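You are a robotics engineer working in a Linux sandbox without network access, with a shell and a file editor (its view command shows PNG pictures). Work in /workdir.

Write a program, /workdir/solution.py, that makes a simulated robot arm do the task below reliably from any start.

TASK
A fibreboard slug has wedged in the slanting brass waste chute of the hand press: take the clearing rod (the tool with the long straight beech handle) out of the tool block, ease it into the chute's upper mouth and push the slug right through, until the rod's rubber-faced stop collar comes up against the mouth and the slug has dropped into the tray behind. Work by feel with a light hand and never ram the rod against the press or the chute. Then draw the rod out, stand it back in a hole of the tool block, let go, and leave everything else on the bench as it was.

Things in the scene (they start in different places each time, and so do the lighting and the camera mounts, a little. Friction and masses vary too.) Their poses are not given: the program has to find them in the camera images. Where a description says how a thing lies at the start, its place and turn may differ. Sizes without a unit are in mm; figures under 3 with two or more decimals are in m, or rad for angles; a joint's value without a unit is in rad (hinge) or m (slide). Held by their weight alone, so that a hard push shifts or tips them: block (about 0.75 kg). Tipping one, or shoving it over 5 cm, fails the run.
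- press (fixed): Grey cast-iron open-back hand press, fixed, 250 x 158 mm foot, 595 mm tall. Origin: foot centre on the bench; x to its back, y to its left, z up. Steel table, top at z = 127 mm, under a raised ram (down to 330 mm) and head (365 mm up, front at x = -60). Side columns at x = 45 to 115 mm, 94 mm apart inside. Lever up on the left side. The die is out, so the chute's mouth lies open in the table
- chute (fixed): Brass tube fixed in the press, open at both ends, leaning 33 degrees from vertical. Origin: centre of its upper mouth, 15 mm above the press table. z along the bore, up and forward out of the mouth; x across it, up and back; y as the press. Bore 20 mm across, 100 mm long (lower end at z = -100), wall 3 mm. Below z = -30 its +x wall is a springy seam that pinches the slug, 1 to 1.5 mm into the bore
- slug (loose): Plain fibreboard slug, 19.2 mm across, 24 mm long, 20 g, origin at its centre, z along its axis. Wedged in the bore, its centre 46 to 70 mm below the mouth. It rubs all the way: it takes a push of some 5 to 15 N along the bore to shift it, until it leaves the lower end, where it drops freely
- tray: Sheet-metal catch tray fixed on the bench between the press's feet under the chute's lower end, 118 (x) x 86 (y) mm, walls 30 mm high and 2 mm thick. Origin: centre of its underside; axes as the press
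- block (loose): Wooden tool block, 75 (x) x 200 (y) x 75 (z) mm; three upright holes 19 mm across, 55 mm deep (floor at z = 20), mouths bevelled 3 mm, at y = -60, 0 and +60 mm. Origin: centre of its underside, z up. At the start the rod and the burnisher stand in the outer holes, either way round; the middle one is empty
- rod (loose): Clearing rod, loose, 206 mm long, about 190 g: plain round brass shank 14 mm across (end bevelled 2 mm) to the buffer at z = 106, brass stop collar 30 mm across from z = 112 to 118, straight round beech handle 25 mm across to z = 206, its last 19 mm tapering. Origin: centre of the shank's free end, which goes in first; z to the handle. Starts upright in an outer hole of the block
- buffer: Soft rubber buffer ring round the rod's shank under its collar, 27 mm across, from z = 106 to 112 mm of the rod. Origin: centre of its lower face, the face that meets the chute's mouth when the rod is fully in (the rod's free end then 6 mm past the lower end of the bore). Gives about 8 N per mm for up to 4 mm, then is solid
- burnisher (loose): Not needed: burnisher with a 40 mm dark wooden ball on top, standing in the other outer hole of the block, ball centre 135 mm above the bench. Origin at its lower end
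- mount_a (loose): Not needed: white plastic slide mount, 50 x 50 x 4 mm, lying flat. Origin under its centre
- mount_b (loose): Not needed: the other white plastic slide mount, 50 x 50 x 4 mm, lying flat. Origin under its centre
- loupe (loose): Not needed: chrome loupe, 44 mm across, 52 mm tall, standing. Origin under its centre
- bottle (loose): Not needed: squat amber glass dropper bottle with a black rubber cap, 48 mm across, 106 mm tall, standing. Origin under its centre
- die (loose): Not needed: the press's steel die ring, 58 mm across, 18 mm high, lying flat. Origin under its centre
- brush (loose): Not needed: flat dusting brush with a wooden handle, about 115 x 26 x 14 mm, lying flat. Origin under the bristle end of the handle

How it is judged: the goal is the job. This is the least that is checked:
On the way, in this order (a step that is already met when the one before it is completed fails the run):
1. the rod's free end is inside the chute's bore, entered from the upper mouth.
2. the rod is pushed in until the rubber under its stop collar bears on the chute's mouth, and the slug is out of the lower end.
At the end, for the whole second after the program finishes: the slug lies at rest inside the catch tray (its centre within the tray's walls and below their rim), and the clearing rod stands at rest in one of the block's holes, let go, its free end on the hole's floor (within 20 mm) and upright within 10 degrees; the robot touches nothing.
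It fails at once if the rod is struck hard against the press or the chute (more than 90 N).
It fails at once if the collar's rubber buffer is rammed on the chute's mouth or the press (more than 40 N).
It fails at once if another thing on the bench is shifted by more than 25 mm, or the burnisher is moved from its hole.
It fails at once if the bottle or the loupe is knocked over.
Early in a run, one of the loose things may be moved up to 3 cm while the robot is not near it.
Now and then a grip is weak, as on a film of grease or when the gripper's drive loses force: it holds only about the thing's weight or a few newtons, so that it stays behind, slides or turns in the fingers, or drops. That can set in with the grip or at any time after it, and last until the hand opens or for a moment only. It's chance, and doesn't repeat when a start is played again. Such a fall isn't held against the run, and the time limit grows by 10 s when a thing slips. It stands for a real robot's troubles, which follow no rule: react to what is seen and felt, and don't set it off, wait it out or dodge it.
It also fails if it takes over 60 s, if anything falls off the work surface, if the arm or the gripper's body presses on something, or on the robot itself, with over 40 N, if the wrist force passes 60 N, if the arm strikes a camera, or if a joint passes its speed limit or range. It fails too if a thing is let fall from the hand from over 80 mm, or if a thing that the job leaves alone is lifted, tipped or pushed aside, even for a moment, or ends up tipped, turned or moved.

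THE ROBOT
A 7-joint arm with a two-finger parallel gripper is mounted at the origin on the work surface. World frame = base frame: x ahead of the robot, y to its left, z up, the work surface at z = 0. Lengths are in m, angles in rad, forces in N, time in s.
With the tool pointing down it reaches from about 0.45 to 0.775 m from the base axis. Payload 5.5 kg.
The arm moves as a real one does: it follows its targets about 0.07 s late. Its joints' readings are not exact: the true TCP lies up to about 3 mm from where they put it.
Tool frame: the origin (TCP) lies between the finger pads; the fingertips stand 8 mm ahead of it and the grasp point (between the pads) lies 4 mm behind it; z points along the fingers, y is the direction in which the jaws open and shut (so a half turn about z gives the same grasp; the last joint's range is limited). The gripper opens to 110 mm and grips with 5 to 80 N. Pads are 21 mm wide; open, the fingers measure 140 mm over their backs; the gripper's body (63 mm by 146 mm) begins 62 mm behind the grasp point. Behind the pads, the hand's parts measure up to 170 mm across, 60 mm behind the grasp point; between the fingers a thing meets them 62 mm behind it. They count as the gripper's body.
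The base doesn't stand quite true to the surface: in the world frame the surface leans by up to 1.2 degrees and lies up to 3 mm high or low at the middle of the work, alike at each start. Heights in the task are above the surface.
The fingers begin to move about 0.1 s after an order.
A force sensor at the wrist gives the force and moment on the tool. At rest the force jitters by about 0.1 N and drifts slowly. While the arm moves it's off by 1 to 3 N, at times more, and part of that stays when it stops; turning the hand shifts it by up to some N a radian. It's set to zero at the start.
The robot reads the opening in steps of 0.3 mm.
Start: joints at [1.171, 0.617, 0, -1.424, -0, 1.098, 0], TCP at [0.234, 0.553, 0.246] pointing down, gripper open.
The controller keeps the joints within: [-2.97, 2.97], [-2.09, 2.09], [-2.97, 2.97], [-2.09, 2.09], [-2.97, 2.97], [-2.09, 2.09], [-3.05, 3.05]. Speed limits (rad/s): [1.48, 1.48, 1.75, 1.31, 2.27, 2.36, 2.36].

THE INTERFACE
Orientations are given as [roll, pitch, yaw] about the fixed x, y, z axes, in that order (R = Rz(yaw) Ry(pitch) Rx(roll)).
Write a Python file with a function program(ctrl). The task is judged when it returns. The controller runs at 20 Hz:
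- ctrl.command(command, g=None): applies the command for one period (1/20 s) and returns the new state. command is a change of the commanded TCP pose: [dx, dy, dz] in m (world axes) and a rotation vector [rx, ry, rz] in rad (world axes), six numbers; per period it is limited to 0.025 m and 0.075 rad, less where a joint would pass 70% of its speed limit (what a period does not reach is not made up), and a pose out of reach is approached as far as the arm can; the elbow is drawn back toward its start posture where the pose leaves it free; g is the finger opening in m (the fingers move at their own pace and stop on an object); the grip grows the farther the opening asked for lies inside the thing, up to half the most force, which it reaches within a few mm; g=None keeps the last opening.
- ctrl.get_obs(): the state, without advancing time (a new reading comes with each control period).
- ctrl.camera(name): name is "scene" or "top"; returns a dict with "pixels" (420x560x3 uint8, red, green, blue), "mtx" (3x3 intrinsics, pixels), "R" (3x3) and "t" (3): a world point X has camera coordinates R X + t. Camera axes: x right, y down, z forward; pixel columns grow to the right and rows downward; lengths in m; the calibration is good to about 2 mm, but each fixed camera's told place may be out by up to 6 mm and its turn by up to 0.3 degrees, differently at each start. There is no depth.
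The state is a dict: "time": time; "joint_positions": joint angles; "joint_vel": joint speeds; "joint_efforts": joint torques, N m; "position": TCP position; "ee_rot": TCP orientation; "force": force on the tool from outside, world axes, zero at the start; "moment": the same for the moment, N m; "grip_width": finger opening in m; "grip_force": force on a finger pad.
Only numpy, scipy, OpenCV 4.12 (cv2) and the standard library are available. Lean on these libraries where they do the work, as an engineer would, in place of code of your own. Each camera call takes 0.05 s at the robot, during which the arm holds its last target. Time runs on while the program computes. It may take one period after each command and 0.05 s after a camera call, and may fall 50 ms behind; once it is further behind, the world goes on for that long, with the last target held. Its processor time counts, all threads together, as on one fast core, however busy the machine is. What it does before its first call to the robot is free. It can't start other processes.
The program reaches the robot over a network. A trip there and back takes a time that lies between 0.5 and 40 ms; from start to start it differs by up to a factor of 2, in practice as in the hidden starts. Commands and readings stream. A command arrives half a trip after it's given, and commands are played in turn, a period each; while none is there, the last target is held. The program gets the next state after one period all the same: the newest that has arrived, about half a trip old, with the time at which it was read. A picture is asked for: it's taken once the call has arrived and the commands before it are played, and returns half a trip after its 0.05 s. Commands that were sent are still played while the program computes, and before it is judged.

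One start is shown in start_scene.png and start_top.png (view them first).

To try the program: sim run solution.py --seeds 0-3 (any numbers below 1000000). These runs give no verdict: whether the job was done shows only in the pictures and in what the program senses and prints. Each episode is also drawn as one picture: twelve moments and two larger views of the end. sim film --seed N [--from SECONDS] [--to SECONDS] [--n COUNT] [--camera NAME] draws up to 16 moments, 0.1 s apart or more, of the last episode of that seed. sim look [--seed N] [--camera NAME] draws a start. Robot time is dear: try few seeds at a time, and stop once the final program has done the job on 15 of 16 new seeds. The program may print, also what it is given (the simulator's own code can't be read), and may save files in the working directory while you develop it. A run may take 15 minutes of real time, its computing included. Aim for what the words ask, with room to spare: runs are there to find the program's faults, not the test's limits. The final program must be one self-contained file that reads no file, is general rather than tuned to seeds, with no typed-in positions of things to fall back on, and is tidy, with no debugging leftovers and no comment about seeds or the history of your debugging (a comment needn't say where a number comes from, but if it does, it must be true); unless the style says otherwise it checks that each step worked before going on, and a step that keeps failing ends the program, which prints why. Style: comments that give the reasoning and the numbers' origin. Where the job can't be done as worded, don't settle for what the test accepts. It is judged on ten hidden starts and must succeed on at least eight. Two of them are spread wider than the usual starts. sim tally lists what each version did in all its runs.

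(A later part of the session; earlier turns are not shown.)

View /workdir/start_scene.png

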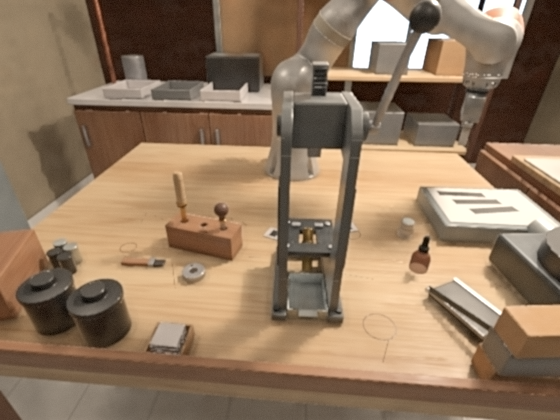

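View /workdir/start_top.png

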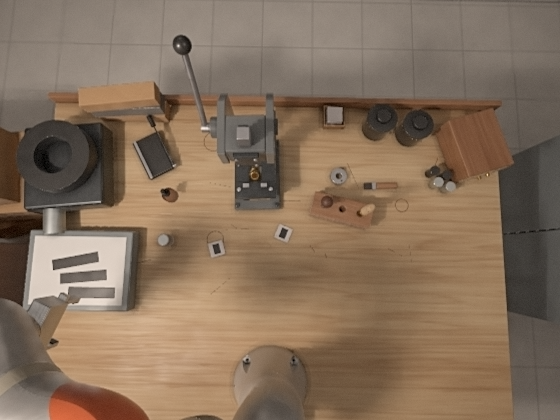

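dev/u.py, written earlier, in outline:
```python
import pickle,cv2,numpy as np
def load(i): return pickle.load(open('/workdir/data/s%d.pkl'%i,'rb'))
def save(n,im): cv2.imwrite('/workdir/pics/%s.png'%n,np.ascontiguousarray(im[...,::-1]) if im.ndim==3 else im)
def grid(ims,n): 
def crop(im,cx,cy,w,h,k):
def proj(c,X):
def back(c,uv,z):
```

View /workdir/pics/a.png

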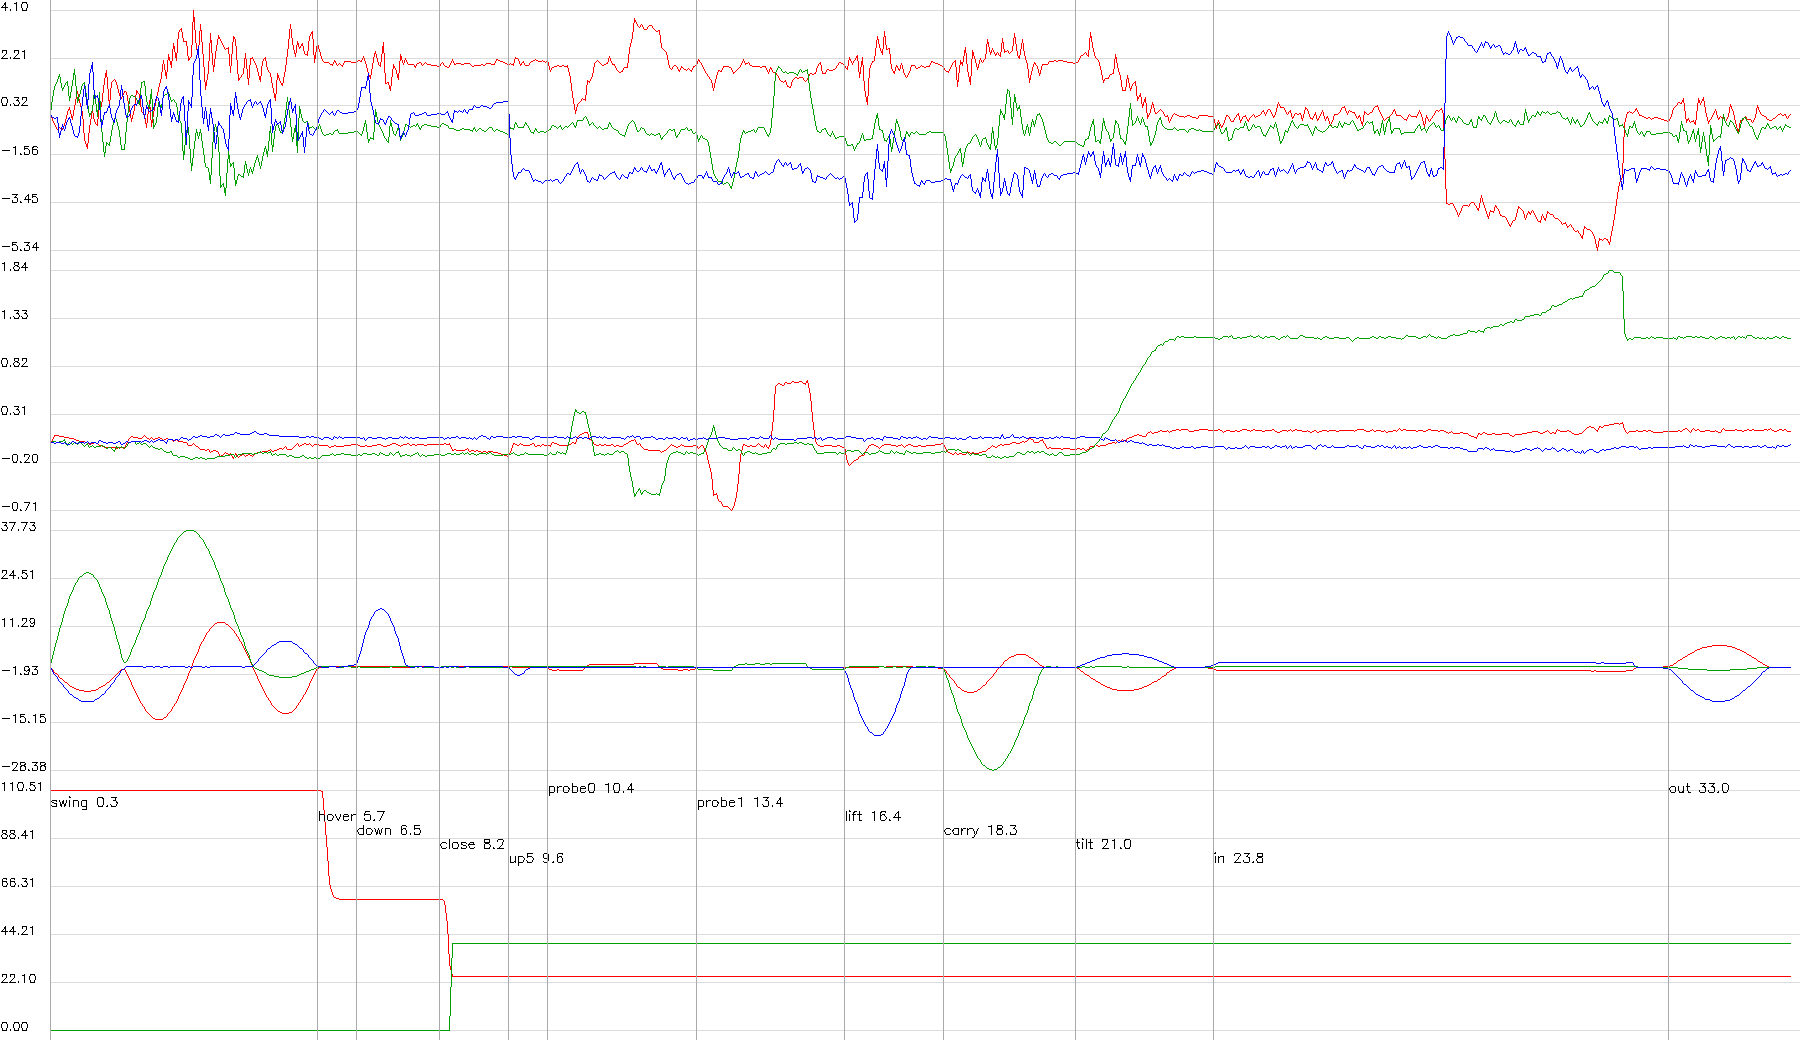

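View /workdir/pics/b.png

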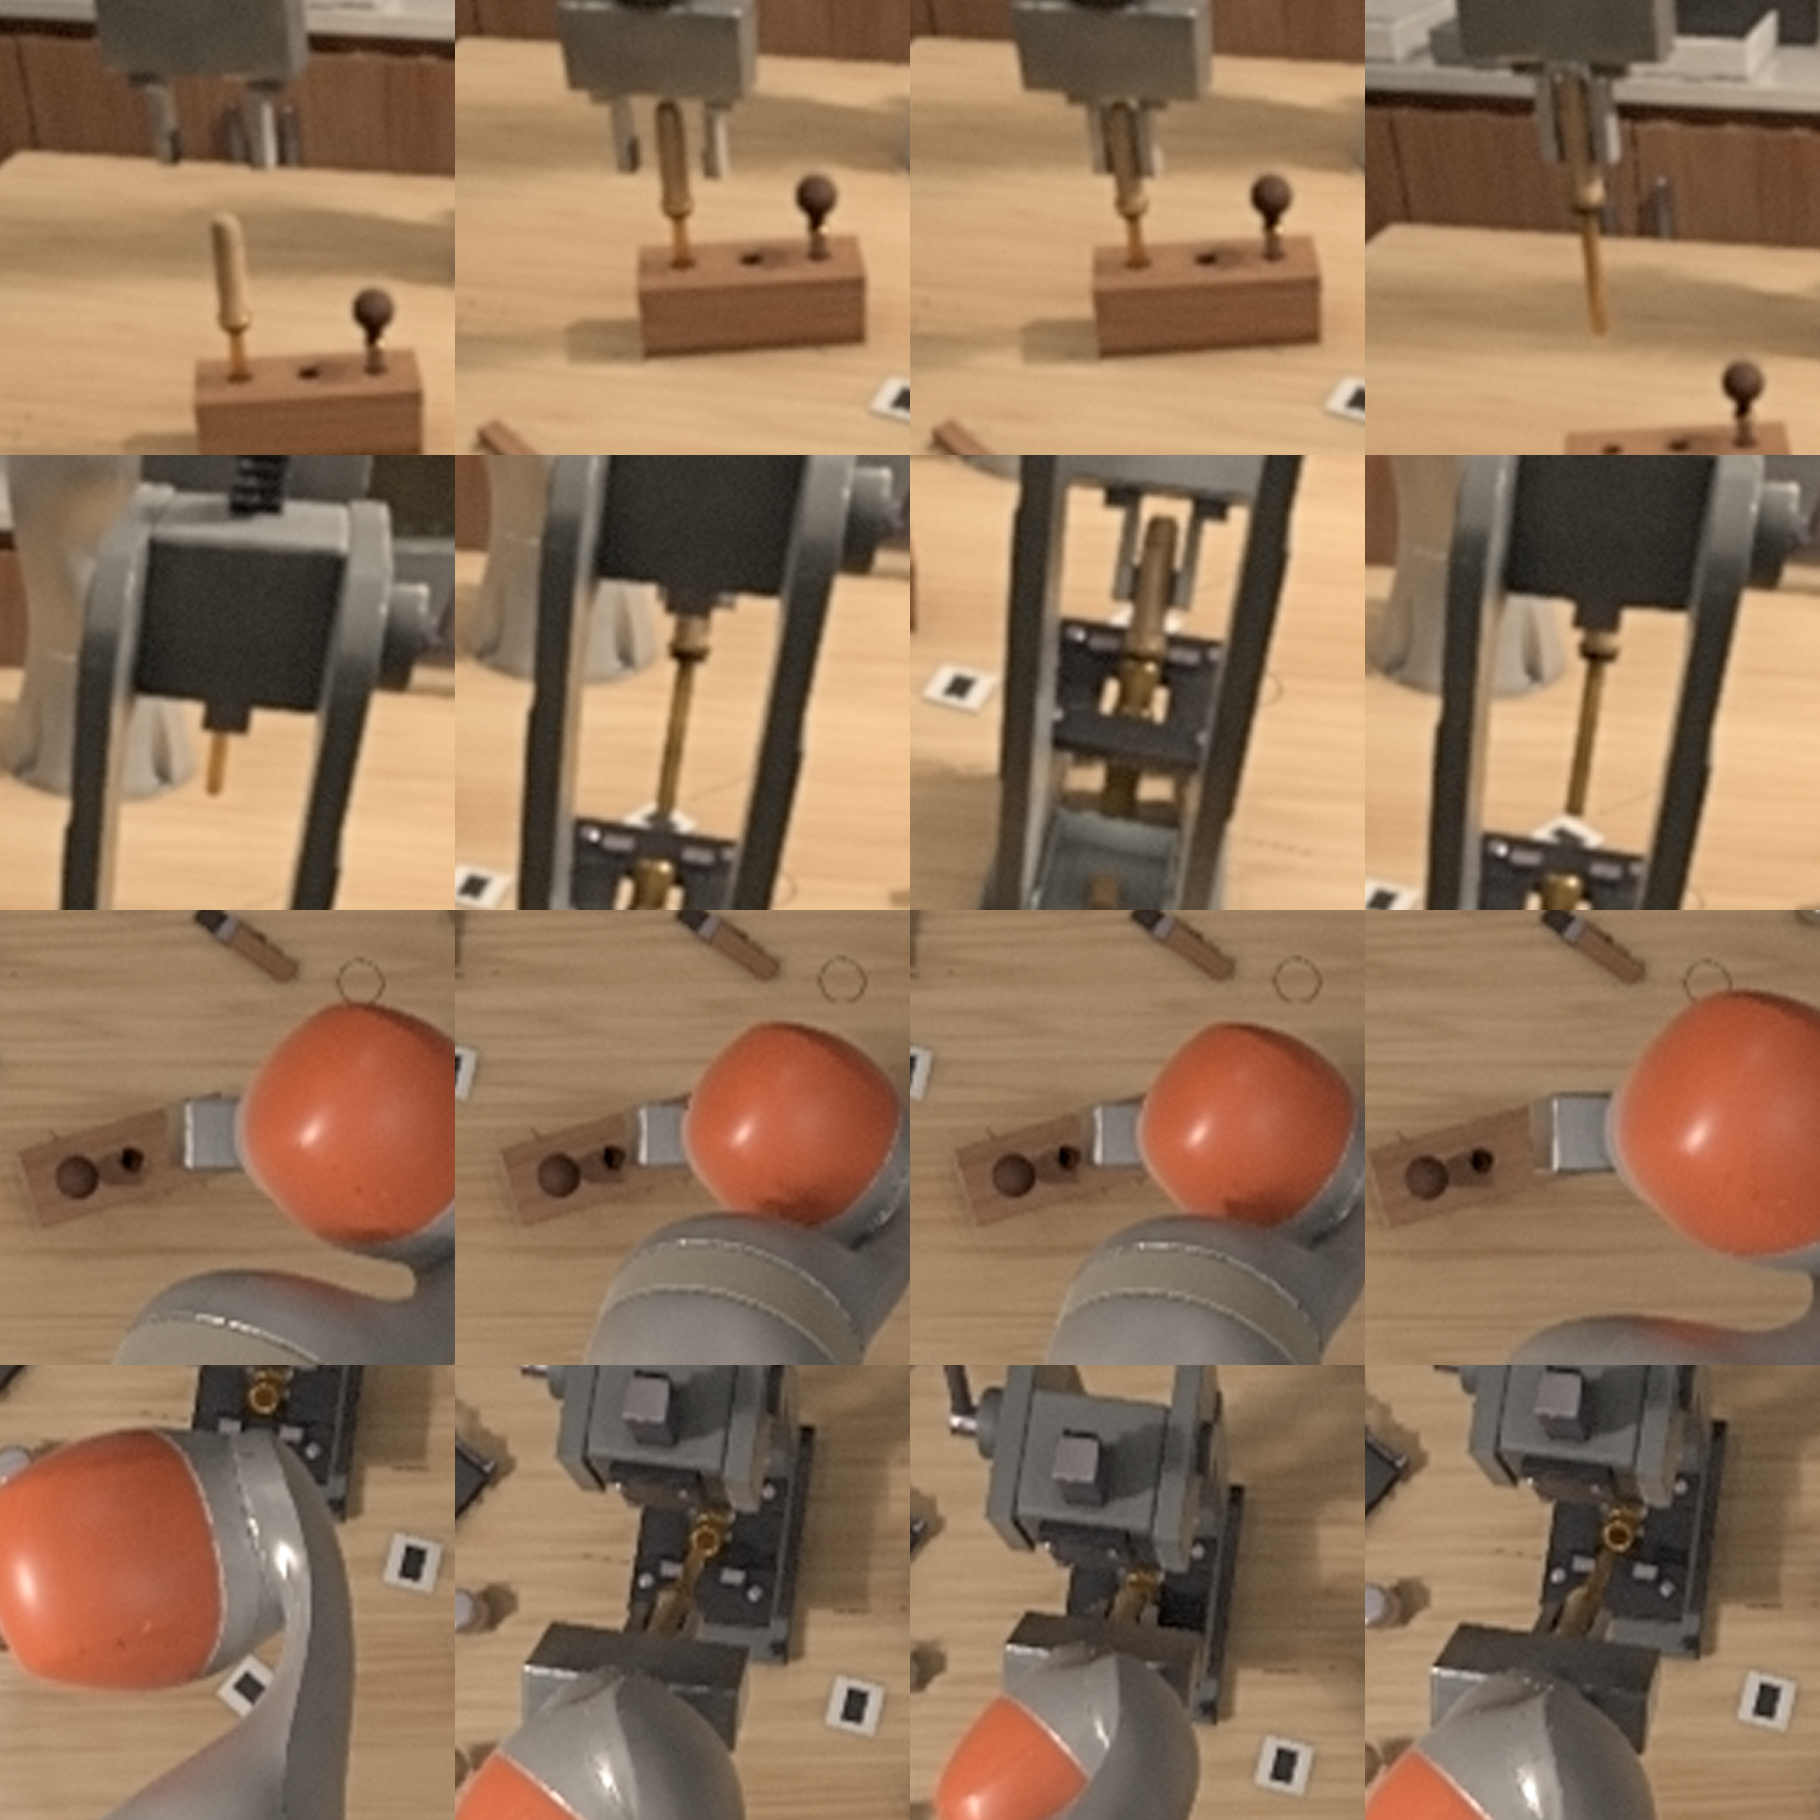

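```bash
cd /workdir/dev; python3 - <<'E'
from u import *
from scipy.spatial.transform import Rotation as Ro
np.set_printoptions(precision=4,suppress=True,linewidth=170)
L,_=pickle.load(open('../data/e2.pkl','rb'));L1,_=pickle.load(open('../data/e1.pkl','rb'))
P=[]
for i in range(1,len(L)):
    if L[i-1]['tag']=='touch' and (L[i]['tag']!='touch' or i==len(L)-1):
        k=max(range(i-4,i+1),key=lambda k:L[k]['force'][2]);F=L[k]['force']-L[k-6]['force'];M=L[k]['moment']-L[k-6]['moment']
        f1=L[k-1]['force'][2];z1,z2=L[k-1]['position'][2],L[k]['position'][2]
        P.append([*L[k]['position'][:2],z1+f1*(z1-z2)/(F[2]-f1)-.008]);print(F,M,M[0]/F[1],-M[1]/F[0])
P=np.array(P);A=np.c_[P[:,:2],np.ones(6)];c=np.linalg.lstsq(A,P[:,2])[0];print(c*1e3,(A@c-P[:,2])*1e3)
X=[l for l in L1 if l['tag'].startswith('probe')];F=np.array([l['force'] for l in X]);M=np.array([l['moment'] for l in X])
print(1/np.polyfit(M[:,1],F[:,0],1)[0],1/np.polyfit(M[:,0],F[:,1],1)[0])
A=[];b=[]
for l in (L+L1)[::10]:
    q=l['joint_positions'];r=lambda a,t:Ro.from_euler(a,t).as_matrix()
    R2=r('z',q[0])@r('y',q[1]);R4=R2@r('z',q[2])@r('y',-q[3]);R6=R4@r('z',q[4])@r('y',q[5])
    A.append(np.c_[[0,0,1],R2[:,2],R4[:,2],R6[:,2]]);b.append(l['position'])
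print(np.linalg.lstsq(np.vstack(A),np.hstack(b))[:2])
for l in L1[380::25]:print(l['tag'],l['joint_positions'])
E
```

```text
[ -4.9691 -10.4453  51.0448] [-2.2058  1.4613  0.0399] 0.21117616766449437 0.2940710033743247
[ -9.516  -10.0646  63.9902] [-2.1115  2.3591  0.0063] 0.20979043405858352 0.24790631718374
[-4.1179 12.517  50.0104] [ 2.3033  1.3614 -0.1203] 0.18401193556628123 0.3306165317115516
[-7.6944 10.5321 39.075 ] [ 1.8849  1.9205 -0.1198] 0.17897135499119887 0.24959475964827613
[-5.7931  5.9342 22.6778] [ 1.0119  1.4203 -0.0331] 0.17052740209807365 0.24516731507293957
[-8.7802  3.2649 27.4945] [ 0.4717  1.9571 -0.0635] 0.1444683517398635 0.22289825349499806
[-17.3552 -10.384    8.6624] [-0.0707  0.0595  0.0625 -0.0347 -0.088   0.0714]
-0.29103302350949034 0.2972658064455751
(array([0.36  , 0.42  , 0.4   , 0.2755]), array([0.]))
carry [ 0.0448  0.2764  0.1444 -1.6746 -0.0422  1.1939  0.3286]
tilt [ 0.1408  0.2617  0.1014 -1.7059 -0.0519  1.124   0.3993]
tilt [ 0.3342  0.254  -0.0506 -1.9388 -0.431   0.4963  0.7621]
in [ 0.3811  0.2746 -0.1021 -1.9552 -0.5014  0.4295  0.8374]
in [ 0.404   0.3228 -0.1434 -1.9439 -0.49    0.3874  0.83  ]
in [ 0.4196  0.3719 -0.1766 -1.93   -0.4744  0.3472  0.8192]
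in [ 0.4343  0.4219 -0.2093 -1.9137 -0.4473  0.3085  0.7987]
in [ 0.4417  0.4719 -0.2329 -1.895  -0.4182  0.273   0.7763]
in [ 0.447   0.5225 -0.2543 -1.874  -0.3781  0.24    0.744 ]
in [ 0.448   0.5729 -0.27   -1.8507 -0.3332  0.2104  0.707 ]
out [ 0.4539  0.6013 -0.2856 -1.8369 -0.2832  0.1942  0.6637]
out [ 0.5721  0.3488 -0.3483 -1.9406 -0.3057  0.3544  0.6743]
```

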